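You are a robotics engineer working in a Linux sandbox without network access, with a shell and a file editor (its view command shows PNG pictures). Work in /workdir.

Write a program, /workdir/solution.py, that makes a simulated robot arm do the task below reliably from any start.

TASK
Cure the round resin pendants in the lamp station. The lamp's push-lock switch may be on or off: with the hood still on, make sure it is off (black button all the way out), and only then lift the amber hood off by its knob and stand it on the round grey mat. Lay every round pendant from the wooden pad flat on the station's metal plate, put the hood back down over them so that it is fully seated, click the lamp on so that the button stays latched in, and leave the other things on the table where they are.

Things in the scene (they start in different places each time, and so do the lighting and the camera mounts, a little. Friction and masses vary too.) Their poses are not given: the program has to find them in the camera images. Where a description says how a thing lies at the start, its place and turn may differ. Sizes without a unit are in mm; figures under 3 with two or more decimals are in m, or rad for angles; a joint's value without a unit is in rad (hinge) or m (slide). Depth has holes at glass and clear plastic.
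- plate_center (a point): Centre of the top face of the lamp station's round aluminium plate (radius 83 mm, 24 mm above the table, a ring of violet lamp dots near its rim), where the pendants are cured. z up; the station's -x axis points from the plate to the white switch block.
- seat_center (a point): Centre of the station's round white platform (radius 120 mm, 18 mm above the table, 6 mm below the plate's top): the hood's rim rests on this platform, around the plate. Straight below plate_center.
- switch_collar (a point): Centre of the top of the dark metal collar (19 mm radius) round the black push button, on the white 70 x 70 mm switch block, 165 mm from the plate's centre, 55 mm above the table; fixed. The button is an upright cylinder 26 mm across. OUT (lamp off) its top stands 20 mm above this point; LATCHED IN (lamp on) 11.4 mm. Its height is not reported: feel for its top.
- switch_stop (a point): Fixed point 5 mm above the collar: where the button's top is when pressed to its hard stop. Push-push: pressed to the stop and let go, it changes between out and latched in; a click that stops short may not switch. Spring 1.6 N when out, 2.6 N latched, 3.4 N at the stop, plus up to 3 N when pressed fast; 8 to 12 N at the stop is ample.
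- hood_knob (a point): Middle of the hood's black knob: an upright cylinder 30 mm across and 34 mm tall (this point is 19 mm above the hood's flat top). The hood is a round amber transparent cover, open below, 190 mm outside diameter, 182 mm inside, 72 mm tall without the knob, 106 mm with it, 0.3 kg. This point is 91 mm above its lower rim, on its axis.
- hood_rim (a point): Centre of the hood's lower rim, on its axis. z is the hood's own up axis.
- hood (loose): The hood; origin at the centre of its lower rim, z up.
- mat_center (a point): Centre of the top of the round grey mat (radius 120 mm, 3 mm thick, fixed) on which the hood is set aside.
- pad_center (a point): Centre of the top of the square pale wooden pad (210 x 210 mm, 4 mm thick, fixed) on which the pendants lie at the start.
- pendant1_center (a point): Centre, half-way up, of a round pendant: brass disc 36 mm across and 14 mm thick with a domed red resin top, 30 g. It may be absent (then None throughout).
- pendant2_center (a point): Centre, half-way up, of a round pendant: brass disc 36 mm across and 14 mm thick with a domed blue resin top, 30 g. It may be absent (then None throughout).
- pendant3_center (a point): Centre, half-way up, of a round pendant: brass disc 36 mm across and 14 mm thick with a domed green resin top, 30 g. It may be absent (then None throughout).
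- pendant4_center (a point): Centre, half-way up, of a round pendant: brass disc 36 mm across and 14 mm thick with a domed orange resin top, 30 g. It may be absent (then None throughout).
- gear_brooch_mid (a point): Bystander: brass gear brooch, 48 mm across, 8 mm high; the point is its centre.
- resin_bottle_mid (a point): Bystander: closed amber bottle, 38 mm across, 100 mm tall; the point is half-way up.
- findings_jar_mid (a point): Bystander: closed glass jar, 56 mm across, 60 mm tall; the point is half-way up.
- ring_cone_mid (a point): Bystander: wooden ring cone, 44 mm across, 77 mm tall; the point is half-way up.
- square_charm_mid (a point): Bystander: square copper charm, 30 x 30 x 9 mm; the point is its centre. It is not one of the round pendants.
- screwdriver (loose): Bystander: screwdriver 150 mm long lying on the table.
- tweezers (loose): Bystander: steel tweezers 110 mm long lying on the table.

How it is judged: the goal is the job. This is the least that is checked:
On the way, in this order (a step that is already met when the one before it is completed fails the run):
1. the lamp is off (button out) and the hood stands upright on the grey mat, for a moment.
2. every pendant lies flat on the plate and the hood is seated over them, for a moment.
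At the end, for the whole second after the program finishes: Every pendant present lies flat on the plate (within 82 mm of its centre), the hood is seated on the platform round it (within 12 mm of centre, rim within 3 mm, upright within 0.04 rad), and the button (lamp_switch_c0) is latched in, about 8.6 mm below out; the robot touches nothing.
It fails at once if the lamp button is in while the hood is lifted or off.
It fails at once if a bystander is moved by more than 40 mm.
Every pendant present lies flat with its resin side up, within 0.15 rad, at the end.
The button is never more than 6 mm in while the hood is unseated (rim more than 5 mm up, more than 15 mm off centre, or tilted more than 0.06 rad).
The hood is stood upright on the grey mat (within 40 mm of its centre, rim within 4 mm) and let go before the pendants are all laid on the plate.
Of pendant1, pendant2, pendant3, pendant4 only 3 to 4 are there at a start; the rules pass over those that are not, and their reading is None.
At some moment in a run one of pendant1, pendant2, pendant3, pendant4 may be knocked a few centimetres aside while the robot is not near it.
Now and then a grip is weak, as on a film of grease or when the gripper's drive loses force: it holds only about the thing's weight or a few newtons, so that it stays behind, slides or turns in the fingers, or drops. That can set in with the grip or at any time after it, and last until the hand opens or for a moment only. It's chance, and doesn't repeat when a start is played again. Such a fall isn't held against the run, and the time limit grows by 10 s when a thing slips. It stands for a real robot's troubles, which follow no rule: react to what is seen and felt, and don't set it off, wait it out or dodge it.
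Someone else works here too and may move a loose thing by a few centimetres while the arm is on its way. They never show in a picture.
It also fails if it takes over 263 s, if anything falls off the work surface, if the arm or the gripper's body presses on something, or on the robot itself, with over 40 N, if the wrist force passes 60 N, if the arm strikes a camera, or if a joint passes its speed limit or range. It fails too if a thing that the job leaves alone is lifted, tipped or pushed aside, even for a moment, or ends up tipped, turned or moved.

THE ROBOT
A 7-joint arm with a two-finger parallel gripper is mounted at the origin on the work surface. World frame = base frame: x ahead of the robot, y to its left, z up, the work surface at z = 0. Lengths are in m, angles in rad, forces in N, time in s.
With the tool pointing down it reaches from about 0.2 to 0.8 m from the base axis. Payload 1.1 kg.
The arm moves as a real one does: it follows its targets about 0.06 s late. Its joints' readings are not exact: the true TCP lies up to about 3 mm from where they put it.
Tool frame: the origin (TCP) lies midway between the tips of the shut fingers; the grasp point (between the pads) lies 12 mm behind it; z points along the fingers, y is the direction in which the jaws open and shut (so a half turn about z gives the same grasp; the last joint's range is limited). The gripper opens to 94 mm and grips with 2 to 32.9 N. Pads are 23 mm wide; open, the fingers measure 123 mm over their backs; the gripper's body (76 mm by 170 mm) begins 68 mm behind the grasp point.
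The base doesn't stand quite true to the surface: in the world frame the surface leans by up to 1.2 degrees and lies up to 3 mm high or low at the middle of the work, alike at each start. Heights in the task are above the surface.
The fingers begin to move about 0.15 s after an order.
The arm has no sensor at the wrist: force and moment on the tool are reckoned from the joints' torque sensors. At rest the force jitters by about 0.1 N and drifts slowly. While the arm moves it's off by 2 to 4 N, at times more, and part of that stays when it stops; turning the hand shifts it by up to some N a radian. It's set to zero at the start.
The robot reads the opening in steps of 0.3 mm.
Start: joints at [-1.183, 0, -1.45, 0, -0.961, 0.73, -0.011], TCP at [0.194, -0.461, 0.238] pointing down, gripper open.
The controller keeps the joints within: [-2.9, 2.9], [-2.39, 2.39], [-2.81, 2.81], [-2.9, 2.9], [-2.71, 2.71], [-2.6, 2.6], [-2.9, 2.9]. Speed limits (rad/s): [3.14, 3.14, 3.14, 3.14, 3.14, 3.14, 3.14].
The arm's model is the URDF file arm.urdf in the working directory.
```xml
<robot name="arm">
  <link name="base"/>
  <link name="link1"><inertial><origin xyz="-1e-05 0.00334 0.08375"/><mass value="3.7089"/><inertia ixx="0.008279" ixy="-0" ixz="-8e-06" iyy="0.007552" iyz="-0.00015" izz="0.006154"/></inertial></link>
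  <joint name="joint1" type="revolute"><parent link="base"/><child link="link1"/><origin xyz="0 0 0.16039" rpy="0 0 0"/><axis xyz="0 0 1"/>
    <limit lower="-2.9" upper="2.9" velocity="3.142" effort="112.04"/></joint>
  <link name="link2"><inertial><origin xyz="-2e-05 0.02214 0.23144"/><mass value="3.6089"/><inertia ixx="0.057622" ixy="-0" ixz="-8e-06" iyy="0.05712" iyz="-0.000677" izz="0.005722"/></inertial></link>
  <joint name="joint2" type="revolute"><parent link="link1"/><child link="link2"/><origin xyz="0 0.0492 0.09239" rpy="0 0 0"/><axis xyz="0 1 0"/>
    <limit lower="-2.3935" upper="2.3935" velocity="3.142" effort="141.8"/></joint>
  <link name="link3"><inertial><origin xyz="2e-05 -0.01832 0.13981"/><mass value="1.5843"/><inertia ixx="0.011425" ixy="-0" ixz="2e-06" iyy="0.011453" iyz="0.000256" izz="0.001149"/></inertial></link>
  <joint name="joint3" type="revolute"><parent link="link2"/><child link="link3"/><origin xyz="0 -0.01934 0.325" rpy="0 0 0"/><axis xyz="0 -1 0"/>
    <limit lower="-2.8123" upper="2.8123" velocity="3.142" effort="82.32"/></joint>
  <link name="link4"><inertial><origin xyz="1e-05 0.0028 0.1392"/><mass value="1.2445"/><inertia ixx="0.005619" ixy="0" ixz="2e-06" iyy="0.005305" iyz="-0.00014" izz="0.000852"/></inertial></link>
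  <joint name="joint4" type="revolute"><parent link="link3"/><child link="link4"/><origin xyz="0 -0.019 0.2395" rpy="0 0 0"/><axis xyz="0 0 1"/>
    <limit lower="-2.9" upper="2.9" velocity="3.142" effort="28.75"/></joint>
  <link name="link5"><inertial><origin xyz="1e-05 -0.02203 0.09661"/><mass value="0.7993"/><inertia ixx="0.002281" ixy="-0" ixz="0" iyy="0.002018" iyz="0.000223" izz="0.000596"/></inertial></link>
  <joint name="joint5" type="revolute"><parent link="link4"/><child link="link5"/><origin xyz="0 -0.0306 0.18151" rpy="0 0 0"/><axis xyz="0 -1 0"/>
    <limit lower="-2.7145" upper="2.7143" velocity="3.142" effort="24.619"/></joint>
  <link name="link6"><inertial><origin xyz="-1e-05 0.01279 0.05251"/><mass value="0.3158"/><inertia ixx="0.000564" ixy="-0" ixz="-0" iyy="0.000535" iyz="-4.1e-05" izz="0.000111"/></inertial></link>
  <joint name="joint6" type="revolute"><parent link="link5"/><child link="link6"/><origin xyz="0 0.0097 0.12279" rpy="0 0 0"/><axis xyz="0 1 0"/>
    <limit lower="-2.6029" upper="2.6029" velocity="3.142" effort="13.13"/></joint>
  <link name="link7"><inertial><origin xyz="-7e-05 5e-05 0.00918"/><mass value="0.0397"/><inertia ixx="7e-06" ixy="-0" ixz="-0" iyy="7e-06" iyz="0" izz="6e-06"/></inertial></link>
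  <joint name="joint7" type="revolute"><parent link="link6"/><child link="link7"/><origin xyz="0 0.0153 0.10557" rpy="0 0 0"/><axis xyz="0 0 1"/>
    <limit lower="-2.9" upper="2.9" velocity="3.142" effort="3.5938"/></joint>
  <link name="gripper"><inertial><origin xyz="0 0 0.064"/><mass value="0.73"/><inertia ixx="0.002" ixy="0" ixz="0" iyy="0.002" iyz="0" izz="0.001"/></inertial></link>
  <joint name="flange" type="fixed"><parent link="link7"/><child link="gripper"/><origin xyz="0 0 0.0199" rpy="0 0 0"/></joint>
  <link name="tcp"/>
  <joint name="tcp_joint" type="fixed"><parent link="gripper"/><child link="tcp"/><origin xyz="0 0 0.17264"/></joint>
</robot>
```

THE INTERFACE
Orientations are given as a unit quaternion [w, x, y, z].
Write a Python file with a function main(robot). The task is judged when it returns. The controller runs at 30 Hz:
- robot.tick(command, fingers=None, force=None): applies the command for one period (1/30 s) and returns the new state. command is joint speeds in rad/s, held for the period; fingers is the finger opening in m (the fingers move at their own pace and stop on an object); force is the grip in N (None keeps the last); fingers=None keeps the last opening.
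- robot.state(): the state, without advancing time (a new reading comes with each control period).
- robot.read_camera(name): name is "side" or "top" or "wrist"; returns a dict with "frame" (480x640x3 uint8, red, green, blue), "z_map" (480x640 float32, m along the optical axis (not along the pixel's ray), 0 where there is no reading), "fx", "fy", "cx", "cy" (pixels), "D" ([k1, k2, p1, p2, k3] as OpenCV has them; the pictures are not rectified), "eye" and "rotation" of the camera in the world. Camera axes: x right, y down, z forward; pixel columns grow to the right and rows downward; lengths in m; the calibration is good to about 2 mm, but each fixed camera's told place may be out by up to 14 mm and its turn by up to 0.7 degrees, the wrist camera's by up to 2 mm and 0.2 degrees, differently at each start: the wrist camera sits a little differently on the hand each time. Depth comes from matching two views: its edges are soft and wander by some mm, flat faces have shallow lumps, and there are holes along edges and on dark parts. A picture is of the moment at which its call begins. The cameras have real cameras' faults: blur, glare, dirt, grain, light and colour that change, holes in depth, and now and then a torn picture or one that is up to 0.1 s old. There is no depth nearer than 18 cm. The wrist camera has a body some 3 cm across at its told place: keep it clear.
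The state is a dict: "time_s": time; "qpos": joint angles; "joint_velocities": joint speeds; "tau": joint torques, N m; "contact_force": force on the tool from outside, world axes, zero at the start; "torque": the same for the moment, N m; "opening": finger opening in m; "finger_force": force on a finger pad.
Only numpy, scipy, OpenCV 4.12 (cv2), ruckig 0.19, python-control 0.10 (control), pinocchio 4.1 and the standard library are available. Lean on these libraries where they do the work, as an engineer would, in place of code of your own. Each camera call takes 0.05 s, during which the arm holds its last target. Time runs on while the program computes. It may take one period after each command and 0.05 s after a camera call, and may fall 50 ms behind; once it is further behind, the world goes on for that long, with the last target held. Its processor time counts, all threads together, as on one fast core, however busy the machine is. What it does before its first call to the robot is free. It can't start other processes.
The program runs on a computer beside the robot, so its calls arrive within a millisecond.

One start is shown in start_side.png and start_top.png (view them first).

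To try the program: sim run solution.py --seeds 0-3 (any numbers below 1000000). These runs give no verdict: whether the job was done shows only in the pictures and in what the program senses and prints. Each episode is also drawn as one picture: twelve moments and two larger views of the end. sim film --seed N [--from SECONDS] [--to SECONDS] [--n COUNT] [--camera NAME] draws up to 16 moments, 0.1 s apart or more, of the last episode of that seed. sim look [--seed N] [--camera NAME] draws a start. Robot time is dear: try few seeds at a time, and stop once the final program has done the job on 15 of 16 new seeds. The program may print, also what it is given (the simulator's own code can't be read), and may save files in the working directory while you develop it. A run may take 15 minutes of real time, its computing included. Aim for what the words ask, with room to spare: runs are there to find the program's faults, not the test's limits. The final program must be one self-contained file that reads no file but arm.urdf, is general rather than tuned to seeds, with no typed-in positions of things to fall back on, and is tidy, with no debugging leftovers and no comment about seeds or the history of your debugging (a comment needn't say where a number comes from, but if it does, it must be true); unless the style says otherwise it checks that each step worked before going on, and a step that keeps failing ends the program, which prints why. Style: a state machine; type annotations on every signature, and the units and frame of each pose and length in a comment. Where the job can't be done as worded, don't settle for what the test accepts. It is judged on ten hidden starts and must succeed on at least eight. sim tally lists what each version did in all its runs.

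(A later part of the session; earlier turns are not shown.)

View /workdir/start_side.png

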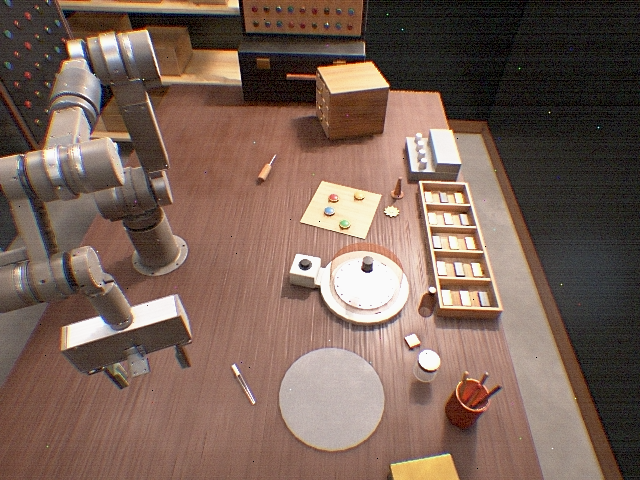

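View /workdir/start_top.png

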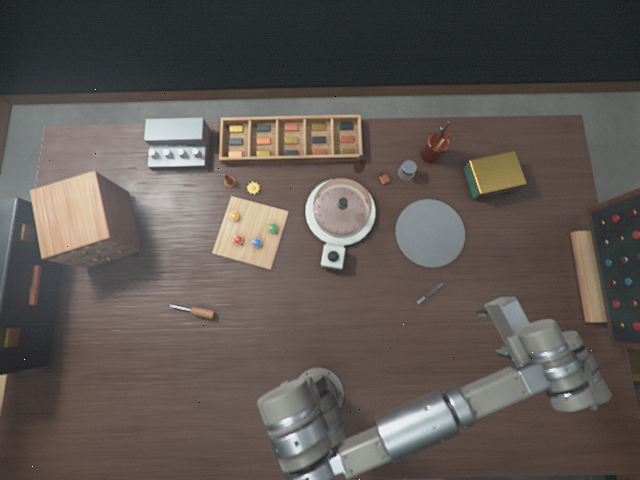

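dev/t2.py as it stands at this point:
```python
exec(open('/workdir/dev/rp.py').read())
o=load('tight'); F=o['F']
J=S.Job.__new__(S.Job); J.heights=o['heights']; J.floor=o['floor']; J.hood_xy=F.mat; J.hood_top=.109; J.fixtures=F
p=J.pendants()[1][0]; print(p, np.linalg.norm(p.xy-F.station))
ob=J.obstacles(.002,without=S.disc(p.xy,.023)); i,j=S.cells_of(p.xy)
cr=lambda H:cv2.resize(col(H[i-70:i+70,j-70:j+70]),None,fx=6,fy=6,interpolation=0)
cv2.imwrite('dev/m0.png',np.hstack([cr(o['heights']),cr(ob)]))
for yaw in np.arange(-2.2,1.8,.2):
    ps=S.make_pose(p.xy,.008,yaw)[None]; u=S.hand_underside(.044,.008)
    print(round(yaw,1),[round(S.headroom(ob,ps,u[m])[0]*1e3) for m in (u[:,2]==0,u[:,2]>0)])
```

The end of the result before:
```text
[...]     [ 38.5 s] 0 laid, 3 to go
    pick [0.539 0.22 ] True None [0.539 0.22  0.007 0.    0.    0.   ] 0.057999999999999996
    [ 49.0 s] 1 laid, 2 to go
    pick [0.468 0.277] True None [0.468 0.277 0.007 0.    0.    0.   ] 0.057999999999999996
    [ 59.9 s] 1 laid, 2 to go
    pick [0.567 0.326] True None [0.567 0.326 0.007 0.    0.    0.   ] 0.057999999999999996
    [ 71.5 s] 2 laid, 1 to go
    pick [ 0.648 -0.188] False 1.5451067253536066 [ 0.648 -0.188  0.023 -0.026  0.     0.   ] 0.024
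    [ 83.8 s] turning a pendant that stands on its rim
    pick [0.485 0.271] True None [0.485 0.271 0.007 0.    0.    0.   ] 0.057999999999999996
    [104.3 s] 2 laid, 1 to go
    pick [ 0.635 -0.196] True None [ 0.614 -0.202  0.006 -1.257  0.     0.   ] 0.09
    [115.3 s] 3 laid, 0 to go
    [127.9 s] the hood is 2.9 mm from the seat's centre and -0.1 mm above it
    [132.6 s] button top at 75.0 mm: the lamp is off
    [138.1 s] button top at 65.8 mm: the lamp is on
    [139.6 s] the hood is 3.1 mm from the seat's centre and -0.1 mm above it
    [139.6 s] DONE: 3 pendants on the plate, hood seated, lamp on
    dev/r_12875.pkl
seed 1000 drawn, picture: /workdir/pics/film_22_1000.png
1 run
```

```bash
cd /workdir; python3 - <<'E'
exec(open('/workdir/dev/rp.py').read())
o=load(12875); M=np.full(S.GRID_X.shape,np.nan,'f4')
for i in range(7):
    H=view(o,i,0.)[0]; M=np.where(np.isnan(H),M,H)
i,j=S.cells_of(np.array([.66,-.2])); cr=lambda H:cv2.resize(col(H[i-70:i+70,j-70:j+70]),None,fx=4,fy=4,interpolation=0)
cv2.imwrite('dev/m0.png',np.vstack([np.hstack([cr(M),cr(o['heights']),np.zeros((560,380,3),'u1')]),trace(o,104,114)]))
E
sim run solution.py --seeds 2000-2003
```

View /workdir/dev/m0.png

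```text
seed 2000: ran (107.71 s, 0.47 s of it while the program computed)
  peaks (forces smoothed over 0.04 s; joint_speed as a share of its limit): {'wrist_N': 10.36, 'joint_speed': 0.52}; upsets: ['pendant2 knocked at 50.6 s']
  printed:
    [ 10.7 s] station [ 0.572 -0.11 ], switch [ 0.408 -0.138], mat [0.455 0.369], pad [ 0.494 -0.387]
    [ 17.2 s] button top at 65.8 mm: the lamp is on
    [ 22.1 s] button top at 75.0 mm: the lamp is off
    [ 23.5 s] the hood is 493.8 mm from the mat's centre and 15.2 mm above it
    [ 35.3 s] the hood is 1.3 mm from the mat's centre and 0.2 mm above it
    [ 38.4 s] 4 pendants seen on the pad, 4 in the survey
    [ 40.2 s] 0 laid, 4 to go
    [ 50.2 s] 1 laid, 3 to go
    [ 60.0 s] 2 laid, 2 to go
    [ 70.2 s] 3 laid, 1 to go
    [ 80.4 s] 4 laid, 0 to go
    [ 94.7 s] the hood is 2.3 mm from the seat's centre and 0.2 mm above it
    [ 99.3 s] button top at 74.9 mm: the lamp is off
    [104.8 s] button top at 65.8 mm: the lamp is on
    [106.3 s] the hood is 2.5 mm from the seat's centre and 0.2 mm above it
    [106.3 s] DONE: 4 pendants on the plate, hood seated, lamp on
seed 2001: ran (104.75 s, 0.43 s of it while the program computed)
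  peaks (forces smoothed over 0.04 s; joint_speed as a share of its limit): {'wrist_N': 11.45, 'joint_speed': 0.52}
  printed:
    [ 10.7 s] station [0.598 0.096], switch [0.44  0.144], mat [0.505 0.416], pad [ 0.416 -0.287]
    [ 15.6 s] button top at 75.0 mm: the lamp is off
    [ 16.9 s] the hood is 333.7 mm from the mat's centre and 15.1 mm above it
    [ 28.1 s] the hood is 1.8 mm from the mat's centre and 0.1 mm above it
    [ 31.1 s] 4 pendants seen on the pad, 4 in the survey
    [ 33.3 s] 0 laid, 4 to go
    [ 44.4 s] 1 laid, 3 to go
    [ 55.5 s] 2 laid, 2 to go
    [ 67.0 s] 3 laid, 1 to go
    [ 78.4 s] 4 laid, 0 to go
    [ 91.7 s] the hood is 2.5 mm from the seat's centre and 0.1 mm above it
    [ 96.3 s] button top at 74.9 mm: the lamp is off
    [101.8 s] button top at 65.8 mm: the lamp is on
    [103.3 s] the hood is 2.9 mm from the seat's centre and 0.1 mm above it
    [103.3 s] DONE: 4 pendants on the plate, hood seated, lamp on
seed 2002: ran (90.08 s, 0.57 s of it while the program computed)
  peaks (forces smoothed over 0.04 s; joint_speed as a share of its limit): {'wrist_N': 9.6, 'joint_speed': 0.52}
  printed:
    [ 10.7 s] station [ 0.586 -0.02 ], switch [0.427 0.026], mat [ 0.564 -0.325], pad [0.434 0.271]
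    [ 16.1 s] button top at 75.0 mm: the lamp is off
    [ 17.4 s] the hood is 305.0 mm from the mat's centre and 14.9 mm above it
    [ 27.9 s] the hood is 1.7 mm from the mat's centre and -0.1 mm above it
    [ 30.6 s] 3 pendants seen on the pad, 3 in the survey
    [ 32.5 s] 0 laid, 3 to go
    [ 43.2 s] 1 laid, 2 to go
    [ 53.5 s] 2 laid, 1 to go
    [ 64.4 s] 3 laid, 0 to go
    [ 77.1 s] the hood is 1.9 mm from the seat's centre and -0.1 mm above it
    [ 81.7 s] button top at 74.9 mm: the lamp is off
    [ 87.2 s] button top at 65.8 mm: the lamp is on
    [ 88.6 s] the hood is 2.4 mm from the seat's centre and -0.1 mm above it
    [ 88.6 s] DONE: 3 pendants on the plate, hood seated, lamp on
seed 2003: ran (89.38 s, 0.39 s of it while the program computed)
  peaks (forces smoothed over 0.04 s; joint_speed as a share of its limit): {'wrist_N': 9.87, 'joint_speed': 0.52}
  printed:
    [ 10.7 s] station [0.574 0.148], switch [0.422 0.085], mat [ 0.593 -0.232], pad [0.478 0.392]
    [ 15.8 s] button top at 74.9 mm: the lamp is off
    [ 17.1 s] the hood is 378.1 mm from the mat's centre and 14.6 mm above it
    [ 28.2 s] the hood is 0.7 mm from the mat's centre and -0.4 mm above it
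    [ 30.9 s] 3 pendants seen on the pad, 3 in the survey
    [ 32.7 s] 0 laid, 3 to go
    [ 42.5 s] 1 laid, 2 to go
    [ 52.6 s] 2 laid, 1 to go
    [ 63.0 s] 3 laid, 0 to go
    [ 76.3 s] the hood is 2.0 mm from the seat's centre and -0.4 mm above it
    [ 80.9 s] button top at 74.9 mm: the lamp is off
    [ 86.5 s] button top at 65.8 mm: the lamp is on
    [ 87.9 s] the hood is 2.4 mm from the seat's centre and -0.4 mm above it
    [ 87.9 s] DONE: 3 pendants on the plate, hood seated, lamp on
seed 2000 drawn, picture: /workdir/pics/film_26_2000.png
seed 2001 drawn, picture: /workdir/pics/film_26_2001.png
seed 2002 drawn, picture: /workdir/pics/film_26_2002.png
seed 2003 drawn, picture: /workdir/pics/film_26_2003.png
4 run
```

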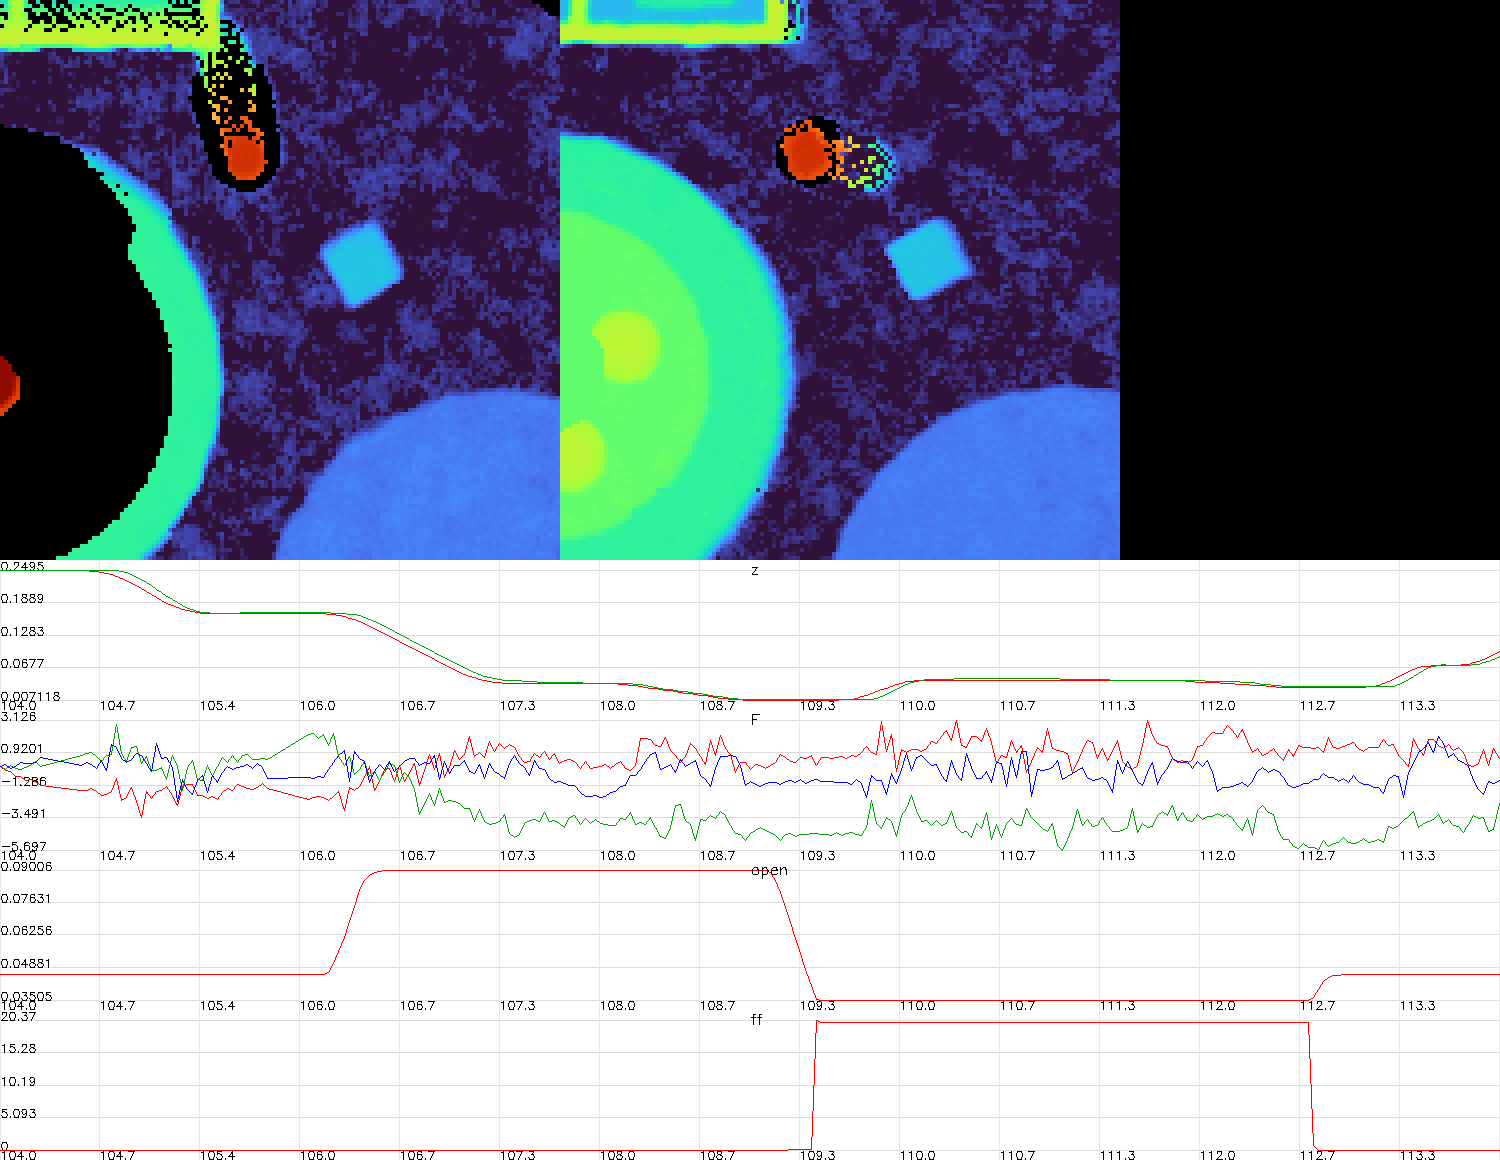

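```bash
cd /workdir; sed -n '1,/^class State/p' solution.py; wc -l solution.py; python3 - <<'E'
import ast
for n in ast.walk(ast.parse(open('/workdir/solution.py').read())):
    if isinstance(n,ast.FunctionDef):
        if n.returns is None or any(a.annotation is None and a.arg!='self' for a in n.args.args): print('unannotated',n.name)
        if not ast.get_docstring(n): print('no doc',n.name)
E
```

```text
"""Cure the round resin pendants in the lamp station.

The wrist camera's depth is gathered into a height map of the table, in which every thing is found
by its shape. A state machine does the job; it looks before each step and checks after it.

Units: m, rad, N, s. Frames:
  base   the robot's world frame.
  table  the base frame tipped and shifted so that z = 0 is the work surface. All places, heights
         and poses are in this frame unless a comment says otherwise.
  hand   origin at the TCP, z up the fingers, y along the jaws' travel, x towards the wrist camera.
A pose is [x, y, z (m), yaw, pitch, roll (rad)] of the hand frame in the table frame.
Lengths written out in the code are in m, and speeds in m/s.
"""
from __future__ import annotations

from collections import Counter, deque
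from dataclasses import dataclass
from enum import Enum, auto
from functools import lru_cache
from typing import Any, Callable

import cv2
import numpy as np
import pinocchio as pin
from ruckig import InputParameter, Ruckig, Trajectory
from scipy import ndimage
from scipy.optimize import least_squares
from scipy.spatial.transform import Rotation

Array = np.ndarray
cv2.setNumThreads(1)

# Sizes (m); every *_TOP is a height above the table (m).
PLATE_RADIUS, PLATE_TOP = 0.083, 0.024
SEAT_RADIUS, SEAT_TOP = 0.120, 0.018
MAT_RADIUS, MAT_TOP = 0.120, 0.003
PAD_SIDE, PAD_TOP = 0.210, 0.004
SWITCH_DISTANCE, BLOCK_SIDE, BLOCK_TOP = 0.165, 0.070, 0.052
BUTTON_OUT_TOP, BUTTON_LATCHED_TOP, BUTTON_STOP_TOP = 0.075, 0.0664, 0.060
HOOD_RADIUS, HOOD_WALL, HOOD_HEIGHT = 0.095, 0.072, 0.106  # heights above the hood's rim
KNOB_WIDTH = 0.030
PENDANT_RADIUS, PENDANT_HEIGHT = 0.018, 0.014
FEWEST_PENDANTS = 3
MAX_OPENING = 0.093
UNSEEN_TOP = 0.105  # assumed where depth has a large hole: a little taller than the bottle

# Choices about handling (lengths in m).
KNOB_GRIP_DEPTH = 0.029  # fingertips below the knob's top
PENDANT_GRIP_DEPTH = 0.011  # fingertips below the pendant's top
SLOT_RADIUS = 0.041  # pendants are laid this far from the plate's centre
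LAID_RADIUS = 0.058  # a pendant further out than this is laid again, to stay clear of the hood
PENDANT_GRIP, KNOB_GRIP = 20.0, 30.0  # N
FLAT_TILT = 0.12  # rad; a pendant that seems to lean less than this lies flat

# Heights of the wrist camera for each kind of look (m above the table).
BUTTON_VIEW, PENDANT_VIEW, HOOD_VIEW, PLATE_VIEW, WIDE_VIEW = 0.31, 0.32, 0.37, 0.40, 0.52
UPRIGHT_VIEW_SHIFT = np.array([-0.02, 0.0])  # m, table frame; puts the camera nearly over a tall thing
WIDE_VIEW_SHIFT = np.array([0.08, 0.0])  # m, table frame; a wide view to either side covers a thing's surroundings

# The height map: cell size (m) and the x, y of each cell's centre (m, table frame).
CELL = 0.002
GRID_X, GRID_Y = np.meshgrid(np.arange(0.0, 0.9, CELL), np.arange(-0.8, 0.8, CELL), indexing="ij")
GRID_ORIGIN = np.array([GRID_X[0, 0], GRID_Y[0, 0]])


class Setback(Exception):
    """A step did not work; it may be tried again."""


# ---------------------------------------------------------------------------------------- motion

def make_pose(xy: Array, z: float, yaw: float = 0.0) -> Array:
    """Pose with the fingers pointing straight down; xy, z in m, yaw in rad, table frame."""
    return np.array([xy[0], xy[1], z, yaw, 0.0, 0.0])


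def at_height(pose: Array, z: float) -> Array:
    """The same pose at height z (m, table frame)."""
    return np.r_[pose[:2], z, pose[3:]]


def curve(start: Array, goal: Array, bend: Array, s: Array | float) -> Array:
    """Poses at fractions s of the way from start to goal, bowed by bend (x, y in m, table frame)."""
    s = np.asarray(s)[..., None]
    return start + s * (goal - start) + 4 * s * (1 - s) * np.r_[bend, np.zeros(4)]


class Arm:
    """Cartesian moves and the gripper, on top of the joint speed interface."""

    PERIOD = 1 / 30  # s
    MAX_JOINT_SPEED = 2.2  # rad/s
    TURN_SPEED = 1.4  # rad/s
    BUMP_FORCE = 16.0  # N of change within a third of a second
    TOOL_IN_HAND = np.diag([-1.0, 1.0, -1.0])  # the URDF's tool axes in the hand frame
    SHOULDER = np.array([0.0, 0.0, 0.253])  # m, base frame (near enough the table frame's)
    WRIST_IN_HAND = np.array([0.0, 0.0, 0.298])  # m, hand frame
    MAX_STRETCH = 0.84  # m from shoulder to wrist
    POSTURE_GAIN = np.array([0.0, 0.5, 0.5, 0.5, 0.5, 0.5, 0.0])

    def __init__(self, robot: Any) -> None:
        self.model = pin.buildModelFromUrdf("arm.urdf")
        self.data = self.model.createData()
        self.tcp = self.model.getFrameId("tcp")
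        self.robot = robot
        self.state: dict[str, Any] = robot.state()
        self.joints = np.array(self.state["qpos"])  # commanded, rad
        self.posture = self.joints.copy()  # rad; the spare joint keeps the arm near this
        self.table = pin.SE3.Identity()  # table frame in the base frame, m
        self.pose = self.pose_at(self.joints)  # commanded
        self.forces: deque[Array] = deque([np.zeros(3)], maxlen=10)  # latest readings, N, base frame

    def set_table(self, table: pin.SE3) -> None:
        """Adopt the table frame (given in the base frame, m)."""
        self.table = table
        self.pose = self.pose_at(self.joints)

    def pose_at(self, joints: Array) -> Array:
        """Pose of the hand at the given joint angles (rad)."""
        pin.framesForwardKinematics(self.model, self.data, joints)
        tool = self.table.actInv(self.data.oMf[self.tcp])
        return np.r_[tool.translation, pin.rpy.matrixToRpy(tool.rotation @ self.TOOL_IN_HAND)[::-1]]

    def reaches(self, pose: Array) -> bool:
        """Whether the hand gets to the pose with the elbow still bent."""
        wrist = pose[:3] + pin.rpy.rpyToMatrix(*pose[:2:-1]) @ self.WRIST_IN_HAND
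        return bool(np.linalg.norm(wrist - self.SHOULDER) < self.MAX_STRETCH)

    def solve(self, pose: Array) -> Array:
        """Joint angles (rad), near the commanded ones, that put the hand at pose."""
        goal = self.table * pin.SE3(pin.rpy.rpyToMatrix(*pose[:2:-1]) @ self.TOOL_IN_HAND, pose[:3])
        joints = self.joints.copy()
        for _ in range(4):
            jacobian = pin.computeFrameJacobian(self.model, self.data, joints, self.tcp,
                                                pin.LOCAL_WORLD_ALIGNED)
            tool = pin.updateFramePlacement(self.model, self.data, self.tcp)
            error = np.r_[goal.translation - tool.translation, pin.log3(goal.rotation @ tool.rotation.T)]
            pull = self.POSTURE_GAIN * (self.posture - joints)
            joints += pull + jacobian.T @ np.linalg.solve(jacobian @ jacobian.T + 1e-7 * np.eye(6),
                                                          error - jacobian @ pull)
        if np.abs(error).max() > 0.005 or np.any(np.abs(joints) > self.model.upperPositionLimit - 0.05):
            raise Setback(f"cannot reach {pose[:3].round(3)}")
        return joints

    def tick(self, pose: Array | None = None, fingers: float | None = None, force: float | None = None) -> None:
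        """One control period towards pose (None: hold); fingers in m, force in N."""
        speeds = np.zeros(7)  # rad/s
        if pose is not None:
            speeds = (self.solve(pose) - self.joints) / self.PERIOD
            speeds /= max(1.0, np.abs(speeds).max() / self.MAX_JOINT_SPEED)
            self.joints += speeds * self.PERIOD
            self.pose = pose
        self.state = self.robot.tick(speeds, fingers=fingers, force=force)
        self.forces.append(np.array(self.state["contact_force"]))

    def wait(self, seconds: float) -> None:
        """Hold still."""
        for _ in range(round(seconds / self.PERIOD)):
            self.tick()

    def move(self, goal: Array, speed: float = 0.35, bend: Array = np.zeros(2),
             stop: Callable[[], bool] | None = None, guarded: bool = True) -> bool:
        """Move to the goal pose at up to speed (m/s). False if stop() ended the move early."""
        start = self.pose
        length = np.linalg.norm(goal[:3] - start[:3]) + 2 * np.linalg.norm(bend)  # m
        turn = np.linalg.norm((goal[3:] - start[3:]) * [1, 2, 2])  # rad; leaning works the joints harder than yaw
        if length < 1e-4 and turn < 1e-3:
            return True
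        limits = InputParameter(1)
        limits.current_position, limits.target_position = [0.0], [1.0]
        limits.max_velocity = [1 / max(length / speed, turn / self.TURN_SPEED)]
        limits.max_acceleration = [1 / max(length / 1.0, turn / 4.0)]
        limits.max_jerk = [1 / max(length / 8.0, turn / 30.0)]
        timing = Trajectory(1)
        Ruckig(1).calculate(limits, timing)
        for time in np.arange(self.PERIOD, timing.duration + self.PERIOD, self.PERIOD):
            self.tick(curve(start, goal, bend, timing.at_time(min(time, timing.duration))[0][0]))
            if guarded and np.linalg.norm(self.forces[-1] - self.forces[0]) > self.BUMP_FORCE:
                self.yield_to_contact()
                raise Setback("the hand bumped into something")
            if stop is not None and stop():
                return False
        return True

    def yield_to_contact(self) -> None:
        """Take the target back to where the arm is, so that it does not push on."""
        self.tick(self.pose_at(np.array(self.state["qpos"])))
        self.forces = deque([self.forces[-1]], maxlen=self.forces.maxlen)

    def rise(self, distance: float, speed: float = 0.2) -> None:
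        """Go straight up by distance (m) at speed (m/s), whatever force that relieves."""
        self.move(at_height(self.pose, self.pose[2] + distance), speed, guarded=False)

    def upward_force(self) -> float:
        """Recent mean of the upward force on the hand (N), including the reading's offset."""
        return float(np.mean(self.forces, axis=0)[2])

    def lower(self, z: float, speed: float, limit: float, unloaded: float | None = None) -> bool:
        """Go straight down to z (m) at speed (m/s). True if stopped by limit (N) over unloaded (N)."""
        unloaded = self.upward_force() if unloaded is None else unloaded
        touched = not self.move(at_height(self.pose, z), speed, stop=lambda: self.forces[-1][2] - unloaded > limit,
                                guarded=False)
        if touched:
            self.yield_to_contact()
        return touched

    def feel(self, z: float) -> float:
        """Go slowly down, no lower than z (m), until the shut fingers touch; returns the TCP's z (m) then."""
        if self.move(at_height(self.pose, z), 0.012, stop=lambda: self.state["finger_force"] > 0.3):
            raise Setback("the fingers felt nothing")
        self.yield_to_contact()
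        return float(self.pose[2])

    @property
    def opening(self) -> float:
        """Measured finger opening (m)."""
        return float(self.state["opening"])

    def set_fingers(self, opening: float, force: float | None = None) -> None:
        """Order an opening (m) and grip force (N), and wait until the fingers have come to rest."""
        self.tick(fingers=opening, force=force)
        self.wait(0.2)
        recent: deque[float] = deque(maxlen=5)  # m
        for _ in range(60):
            self.tick()
            recent.append(self.opening)
            if len(recent) == recent.maxlen and np.ptp(recent) < 0.0005:
                break


# ------------------------------------------------------------------------------------ height maps

def cells_of(xy: Array) -> tuple[Array, Array]:
    """Map indices of places (..., 2; m, table frame), clipped to the map."""
    index = np.rint((xy - GRID_ORIGIN) / CELL).astype(int)
    return index[..., 0].clip(0, GRID_X.shape[0] - 1), index[..., 1].clip(0, GRID_X.shape[1] - 1)


def places_of(mask: Array) -> Array:
    """Places (n, 2; m, table frame) of the cells of a mask."""
    return GRID_ORIGIN + CELL * np.column_stack(np.divmod(np.flatnonzero(mask), mask.shape[1]))


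def disc(centre: Array, radius: float) -> Array:
    """Mask of the cells within radius (m) of centre (m, table frame)."""
    return (GRID_X[:, :1] - centre[0]) ** 2 + (GRID_Y[:1] - centre[1]) ** 2 <= radius ** 2


def polygon(corners: Array) -> Array:
    """Mask of a convex polygon (corners n, 2; m, table frame)."""
    pixels = np.rint((corners - GRID_ORIGIN)[:, ::-1] / CELL).astype(np.int32)
    return cv2.fillConvexPoly(np.zeros(GRID_X.shape, np.uint8), pixels, 1) > 0


def morph(grid: Array, operation: int, radius: float) -> Array:
    """OpenCV morphology on a mask or height map, with a round brush of the given radius (m)."""
    size = 2 * round(radius / CELL) + 1
    brush = cv2.getStructuringElement(cv2.MORPH_ELLIPSE, (size, size))
    return cv2.morphologyEx(grid.astype(np.float32), operation, brush).astype(grid.dtype)


def outlines(mask: Array) -> list[Array]:
    """Convex outline (n, 2; m, table frame) of each blob of a mask."""
    contours, _ = cv2.findContours(mask.astype(np.uint8), cv2.RETR_EXTERNAL, cv2.CHAIN_APPROX_SIMPLE)
    return [(GRID_ORIGIN + CELL * cv2.convexHull(c)[:, 0, ::-1]).astype(np.float32) for c in contours if len(c) > 2]


def centroid(outline: Array) -> Array:
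    """Centre of area (m, table frame) of an outline."""
    moments = cv2.moments(outline * 1000)
    return np.array([moments["m10"], moments["m01"]]) / moments["m00"] / 1000


def fit_plane(points: Array, tolerance: float = 0.001) -> Array:
    """(a, b, c) of the plane z = a x + b y + c on which most points (n, 3; m) lie within tolerance (m)."""
    if len(points) < 200:
        raise Setback("too little of the table is in view")
    rng = np.random.default_rng(0)
    points = points[rng.integers(len(points), size=3000)].astype(float)
    design, z = np.c_[points[:, :2], np.ones(len(points))], points[:, 2]
    triples = rng.integers(len(points), size=(200, 3))
    planes = (np.linalg.pinv(design[triples]) @ z[triples, None])[..., 0]
    plane = planes[(np.abs(planes @ design.T - z) < tolerance).sum(axis=1).argmax()]
    for _ in range(3):
        on_plane = np.abs(design @ plane - z) < tolerance
        plane = np.linalg.lstsq(design[on_plane], z[on_plane], rcond=None)[0]
    return plane


@lru_cache(maxsize=1)
def pixel_rays(fx: float, fy: float, cx: float, cy: float, distortion: tuple[float, ...]) -> Array:
    """Each pixel's ray (rows, columns, 3) in the camera frame, scaled to z = 1; intrinsics in pixels."""
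    pixels = np.dstack(np.meshgrid(np.arange(640.0), np.arange(480.0)))
    matrix = np.array([[fx, 0, cx], [0, fy, cy], [0, 0, 1]])
    rays = cv2.undistortPoints(pixels.reshape(-1, 1, 2), matrix, np.array(distortion)).reshape(pixels.shape)
    return np.dstack([rays, np.ones(pixels.shape[:2])])


def read_points(robot: Any) -> Array:
    """What the resting wrist camera sees (n, 3; m, base frame), from the median of three pictures."""
    shots = [robot.read_camera("wrist") for _ in range(3)]
    low, middle, high = np.sort([shot["z_map"] for shot in shots], axis=0)
    depth = cv2.medianBlur(np.where(low > 0, middle, np.where(middle > 0, (middle + high) / 2, high)), 3)
< truncated lines 304-308 >
... (rays[..., 1] > 0.09)
    valid = (depth > 0) & ~hand
    rotation = Rotation.from_quat(shot["rotation"], scalar_first=True).as_matrix()
    return (rays[valid] * depth[valid, None]) @ rotation.T + shot["eye"]


def rasterise(points: Array) -> Array:
    """Map of the mean height (m) of points (n, 3; m, table frame); NaN where there are none."""
    cell = np.ravel_multi_index(cells_of(points[:, :2]), GRID_X.shape)
    count = np.bincount(cell, minlength=GRID_X.size)
    total = np.bincount(cell, points[:, 2], minlength=GRID_X.size)
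    return np.where(count > 0, total / count.clip(1), np.nan).reshape(GRID_X.shape).astype(np.float32)


def level(heights: Array, floor: Array | float) -> tuple[Array, Array]:
    """Take out of a view the slight lean and offset that the arm's and camera's errors give it.

    Returns the heights above the surface (m) and the plane (a, b, c) that was subtracted.
    """
    excess = heights - floor
    near = np.abs(excess) < 0.012
    plane = fit_plane(np.c_[places_of(near), excess[near]])
    return (heights - (plane[0] * GRID_X + plane[1] * GRID_Y + plane[2])).astype(np.float32), plane


@dataclass
class View:
    heights: Array  # map, m above the surface; NaN where nothing was seen
    plane: Array  # (a, b, c): the surface was seen at z = a x + b y + c (m, table frame)


# --------------------------------------------------------------------------------- finding things

@dataclass
class Fixtures:
    """The things that are fixed to the table; m, table frame."""
    station: Array  # x, y of the plate's centre
    switch: Array  # x, y of the button
    mat: Array  # x, y of the centre
    pad: Array  # x, y of the four corners

    def floor(self) -> Array:
        """Map of the height (m) of the table and the fixtures, the button left out."""
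        along = (self.switch - self.station) / np.linalg.norm(self.switch - self.station)
        axes = np.array([along, [-along[1], along[0]]])
        square = np.array([[-1, -1], [-1, 1], [1, 1], [1, -1]]) * BLOCK_SIDE / 2  # m, about the button
        floor = np.zeros(GRID_X.shape, np.float32)
        floor[polygon(self.pad)] = PAD_TOP
        floor[disc(self.mat, MAT_RADIUS)] = MAT_TOP
        floor[polygon(self.switch + (square * [1, 0.8] - [0.02, 0]) @ axes)] = SEAT_TOP  # the neck
        floor[disc(self.station, SEAT_RADIUS)] = SEAT_TOP
        floor[disc(self.station, PLATE_RADIUS)] = PLATE_TOP
        floor[polygon(self.switch + square @ axes)] = BLOCK_TOP
        return floor


@dataclass
class Pendant:
    xy: Array  # m, table frame
    top: float  # centre of the upper face, m above the surface
    tilt: float  # rad from level
    domed: bool  # the resin side is up
    axis: float | None = None  # if it stands on its rim: the heading of its axis, rad, table frame

    def lies_on(self, support: float) -> bool:
        """Whether it lies flat on a support of this height (m above the surface)."""
        return bool(self.tilt < FLAT_TILT and abs(self.top - support - PENDANT_HEIGHT) < 0.002)

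    def grip(self) -> tuple[float, float, float | None]:
        """How to pick it up: width (m), fingertip height (m above the surface), and the yaw (rad) if it matters."""
        if self.axis is None:
            return 2 * PENDANT_RADIUS, self.top - PENDANT_GRIP_DEPTH, None
        return PENDANT_HEIGHT, self.top + 0.002, self.axis + np.pi / 2  # by the upper half of its faces

    def bottom(self) -> float:
        """Height (m above the surface) of the lowest point."""
        tilt = self.tilt if self.tilt > FLAT_TILT else 0.0
        return self.top - PENDANT_HEIGHT * np.cos(tilt) - PENDANT_RADIUS * np.sin(tilt)


@dataclass
class Knob:
    xy: Array  # centre of the top; m, table frame
    top: float  # m above the surface
    slope: Array  # dz/dx, dz/dy of the top


def best_ring(heights: Array, top: float, inner: float, outer: float,
              allowed: Array | bool = True) -> tuple[Array, float]:
    """Centre (m, table frame) of the best flat ring at height top with the given radii (m), and its score.

    The score is the share of the ring seen at that height less the share seen to be lower.
    """
    votes = (np.abs(heights - top) < 0.003).astype(np.float32) - (heights < top - 0.006)
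    reach = round(outer / CELL)
    radius = np.hypot(*np.ogrid[-reach:reach + 1, -reach:reach + 1]) * CELL
    ring = ((radius >= inner) & (radius <= outer)).astype(np.float32)
    share = cv2.filter2D(votes, -1, ring / ring.sum(), borderType=cv2.BORDER_CONSTANT) * allowed
    return places_of(share >= share.max() - 0.01).mean(axis=0), float(share.max())


def fit_rim(heights: Array, guess: Array, radius: float, below: float, above: float) -> Array:
    """Centre (m, table frame) of a round step of known radius (m) between two heights (m), near guess."""
    middle = (below + above) / 2
    upper, lower = heights > middle, heights <= middle
    edge = (upper & ndimage.binary_dilation(lower)) | (lower & ndimage.binary_dilation(upper))
    points = places_of(edge & disc(guess, radius + 0.008) & ~disc(guess, radius - 0.008))
    if len(points) < 2 * np.pi * radius / CELL / 2:
        raise Setback("too little of the station's rim is in view")
    return least_squares(lambda centre: np.linalg.norm(points - centre, axis=1) - radius, guess,
                         loss="cauchy", f_scale=0.002).x


def find_fixtures(heights: Array) -> Fixtures:
    """Find the station, its switch, the mat and the pad in a map of the whole table (m)."""
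    station, share = best_ring(heights, SEAT_TOP, HOOD_RADIUS + 0.004, SEAT_RADIUS - 0.002)
    if share < 0.3:
        raise Setback("the lamp station was not found")
    orbit = disc(station, SWITCH_DISTANCE + 0.012) & ~disc(station, SWITCH_DISTANCE - 0.012)
    switch, share = best_ring(heights, BLOCK_TOP, 0.020, BLOCK_SIDE / 2, orbit)
    if share < 0.4:
        raise Setback("the switch block was not found")

    seen = np.isfinite(heights)
    smooth = cv2.blur(np.nan_to_num(heights), (3, 3)) / cv2.blur(seen.astype(np.float32), (3, 3)).clip(0.01)
    thin = (smooth > MAT_TOP / 2) & (smooth < PAD_TOP + 0.002) & ~disc(station, SEAT_RADIUS + 0.004)
    thin = morph(morph(morph(thin, cv2.MORPH_OPEN, 0.002), cv2.MORPH_CLOSE, 0.004), cv2.MORPH_OPEN, 0.008)
    mat = pad = None
    for outline in outlines(thin):
        box = cv2.minAreaRect(outline)
        sides, fill = np.array(box[1]), cv2.contourArea(outline) / max(np.prod(box[1]), 1e-9)
        if fill > 0.88 and np.abs(sides - PAD_SIDE).max() < 0.025:
            pad = cv2.boxPoints((box[0], (PAD_SIDE, PAD_SIDE), box[2]))
        elif fill <= 0.88 and np.abs(sides - 2 * MAT_RADIUS).max() < 0.025:
            mat = centroid(outline)
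    if mat is None or pad is None:
        raise Setback(f"the {'mat' if mat is None else 'pad'} was not found")
    return Fixtures(station, switch, mat, pad)


def find_button(heights: Array, near: Array) -> tuple[Array, float | None]:
    """Centre (m, table frame) and height (m) of the button's top; None if it is too dark to give depth."""
    around = disc(near, 0.055)
    blocks = outlines(morph(around & (heights > BLOCK_TOP - 0.006), cv2.MORPH_OPEN, 0.002))
    block = max(blocks, key=cv2.contourArea, default=None)
    if block is None or cv2.contourArea(block) < 0.8 * BLOCK_SIDE ** 2:
        raise Setback("the switch block is not in view")
    centre = np.array(cv2.minAreaRect(block)[0])
    top = heights[disc(centre, 0.009) & (heights > BUTTON_STOP_TOP - 0.002)]
    if len(top) < 20:
        return centre, None
    block_top = np.nanmedian(heights[disc(centre, 0.031) & ~disc(centre, 0.023)])
    return centre, float(np.median(top) - block_top + BLOCK_TOP)


def find_knob(heights: Array, near: Array) -> Knob | None:
    """The knob, if it is about near (m, table frame): a small high disc amid the hole that the hood makes."""
    high = morph(np.abs(heights - HOOD_HEIGHT - 0.02) < 0.035, cv2.MORPH_CLOSE, 0.004)
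    knobs = []
    for outline in outlines(high):
        if not 0.4 < cv2.contourArea(outline) / (np.pi * KNOB_WIDTH ** 2 / 4) < 1.8:
            continue
        centre = centroid(outline)
        core = disc(centre, 0.010) & np.isfinite(heights)
        amid_hole = np.isnan(heights[disc(centre, 0.065) & ~disc(centre, 0.03)]).mean() > 0.8
        if core.sum() < 12 or not amid_hole or np.linalg.norm(centre - near) > HOOD_RADIUS + 0.015:
            continue
        design = np.c_[places_of(core) - centre, np.ones(core.sum())]
        plane = least_squares(lambda p: design @ p - heights[core], [0, 0, np.median(heights[core])],
                              loss="cauchy", f_scale=0.0005).x
        knobs.append(Knob(centre, float(plane[2]), plane[:2]))
    return min(knobs, key=lambda knob: np.linalg.norm(knob.xy - near), default=None)


def find_pendants(heights: Array, floor: Array, region: Array) -> list[Pendant]:
    """The discs of a pendant's size that lie or lean on the floor (maps, m) within a region (mask)."""
    excess = heights - floor
    raised = morph(excess > 0.006, cv2.MORPH_CLOSE, 0.002)
    inside = cv2.distanceTransform(raised.astype(np.uint8), cv2.DIST_L2, cv2.DIST_MASK_PRECISE) * CELL  # m
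    peaks = region & (inside > 0.0135) & (inside < 0.024) & (inside == morph(inside, cv2.MORPH_DILATE, 0.012))
    pendants: list[Pendant] = []
    for centre in sorted(places_of(peaks), key=lambda xy: -inside[cells_of(xy)]):
        for _ in range(3):
            centre = places_of(raised & disc(centre, PENDANT_RADIUS + 0.001)).mean(axis=0)
        core = disc(centre, 0.013) & (excess > 0.006)
        if core.sum() < 40 or any(np.linalg.norm(centre - p.xy) < 0.028 for p in pendants):
            continue
        if raised[disc(centre, 0.027) & ~disc(centre, 0.022)].mean() > 0.45:
            continue
        offsets = places_of(core) - centre
        design = np.c_[offsets, (offsets ** 2).sum(axis=1), np.ones(len(offsets))]
        slope_x, slope_y, curvature, top = np.linalg.lstsq(design, heights[core], rcond=None)[0]
        tilt = float(np.arctan(np.hypot(slope_x, slope_y)))
        surplus = top - floor[cells_of(centre)] - PENDANT_HEIGHT  # m; a leaning pendant stands higher
        if tilt < 0.85 and -0.0025 < surplus < 0.003 + 1.2 * PENDANT_RADIUS * tilt:
            pendants.append(Pendant(centre, float(top), tilt, bool(curvature < -6.5)))
    return pendants


def find_standing_pendants(heights: Array, floor: Array, region: Array) -> list[Pendant]:
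    """The discs of a pendant's size that stand on their rim on the floor (maps, m) within a region (mask)."""
    pendants = []
    for outline in outlines(morph(heights - floor > 0.022, cv2.MORPH_OPEN, 0.002)):
        thickness, length = sorted(cv2.minAreaRect(outline)[1])  # m
        if not (0.003 < thickness < 0.018 and 0.024 < length < 0.040):
            continue
        centre = centroid(outline)
        base = float(floor[cells_of(centre)])  # m
        if region[cells_of(centre)] and abs(np.nanmax(heights[disc(centre, 0.02)]) - base - 2 * PENDANT_RADIUS) < 0.003:
            moments = cv2.moments(outline * 1000)
            axis = (np.arctan2(2 * moments["mu11"], moments["mu20"] - moments["mu02"]) + np.pi) / 2
            pendants.append(Pendant(centre, base + PENDANT_RADIUS, np.pi / 2, False, float(axis)))
    return pendants


# -------------------------------------------------------------------------------------- clearance

def slab(x: tuple[float, float], y: tuple[float, float], z: float, step: float) -> Array:
    """Points (n, 3; m, hand frame), about step (m) apart, on a level rectangle at height z."""
    xs, ys = (np.linspace(low, high, int((high - low) / step) + 2) for low, high in (x, y))
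    return np.array([(px, py, z) for px in xs for py in ys])


@lru_cache(maxsize=64)
def hand_underside(opening: float, stroke: float = 0.0) -> Array:
    """Points (n, 3; m, hand frame) under the fingers, the body, the camera and the wrist.

    The fingers cover the ground from an opening (m) to where they are after closing by stroke (m).
    """
    finger = slab((-0.0115, 0.0115), ((opening - stroke) / 2, opening / 2 + 0.0145), 0.0, 0.004)
    body = [slab((-0.038, 0.038), (-0.085, 0.085), z, 0.008) for z in (0.072, 0.125)]
    bracket = slab((0.038, 0.056), (-0.02, 0.02), 0.080, 0.008)
    camera = slab((0.056, 0.094), (-0.02, 0.03), 0.130, 0.008)
    wrist = slab((-0.05, 0.05), (-0.1, 0.1), 0.250, 0.016)
    return np.vstack([finger, finger * [1, -1, 1], *body, bracket, camera, wrist])


def load_underside(radius: float, drop: float) -> Array:
    """Points (n, 3; m, hand frame) under a round load of a radius (m) hanging drop (m) below the TCP."""
    points = slab((-radius, radius), (-radius, radius), -drop, 0.008)
    distance = np.linalg.norm(points[:, :2], axis=1, keepdims=True)
    points[:, :2] *= radius / distance.clip(radius)
    return points


def swept(poses: Array, underside: Array) -> Array:
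    """Where the points of an underside (m, hand frame) are at each pose: (poses, points, 3; m, table frame)."""
    return underside @ Rotation.from_euler("ZYX", poses[:, 3:]).inv().as_matrix() + poses[:, None, :3]


def headroom(obstacles: Array, poses: Array, underside: Array) -> Array:
    """For each pose, how far (m) the underside (m, hand frame) is above the obstacle map (m)."""
    points = swept(poses, underside)
    return (points[..., 2] - obstacles[cells_of(points[..., :2])]).min(axis=1)


def yaws_near(xy: Array, liked: float, axis: float | None = None) -> list[float]:
    """Yaws (rad) that the wrist allows at xy (m, table frame), nearest to liked first; along axis if given."""
    yaws = liked + np.radians(np.arange(-180, 181, 6)) if axis is None else axis + np.pi * np.arange(-3, 3)
    return sorted(yaws[np.abs(yaws - np.arctan2(xy[1], xy[0])) < 2.0], key=lambda yaw: abs(yaw - liked))


def pose_around(centre: Array, offset: Array, yaw: float, pitch: float) -> Array:
    """The pose with this yaw and pitch (rad) that puts offset (m, hand frame) at centre (m, table frame)."""
    return np.r_[centre - pin.rpy.rpyToMatrix(0.0, pitch, yaw) @ offset, yaw, pitch, 0.0]


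def clear_pose(obstacles: Array, xy: Array, z: float, underside: Array, liked: float,
               axis: float | None = None, shift: tuple[float, float] = (0.0, 0.0)) -> Array | None:
    """An upright pose at which the underside (m, hand frame) is clear, if any; yaws as in yaws_near.

    The TCP is at height z (m), and xy (m, table frame) lies at shift (x, y; m, hand frame).
    """
    poses = np.array([pose_around(np.r_[xy, z], np.r_[shift, 0.0], yaw, 0.0) for yaw in yaws_near(xy, liked, axis)])
    clear = headroom(obstacles, poses, underside) > 0.001
    return poses[clear][0] if clear.any() else None


# ---------------------------------------------------------------------------------------- the job

class State(Enum):
1097 solution.py
no doc main
no doc __init__
no doc __init__
no doc run
no doc say
no doc lost
```

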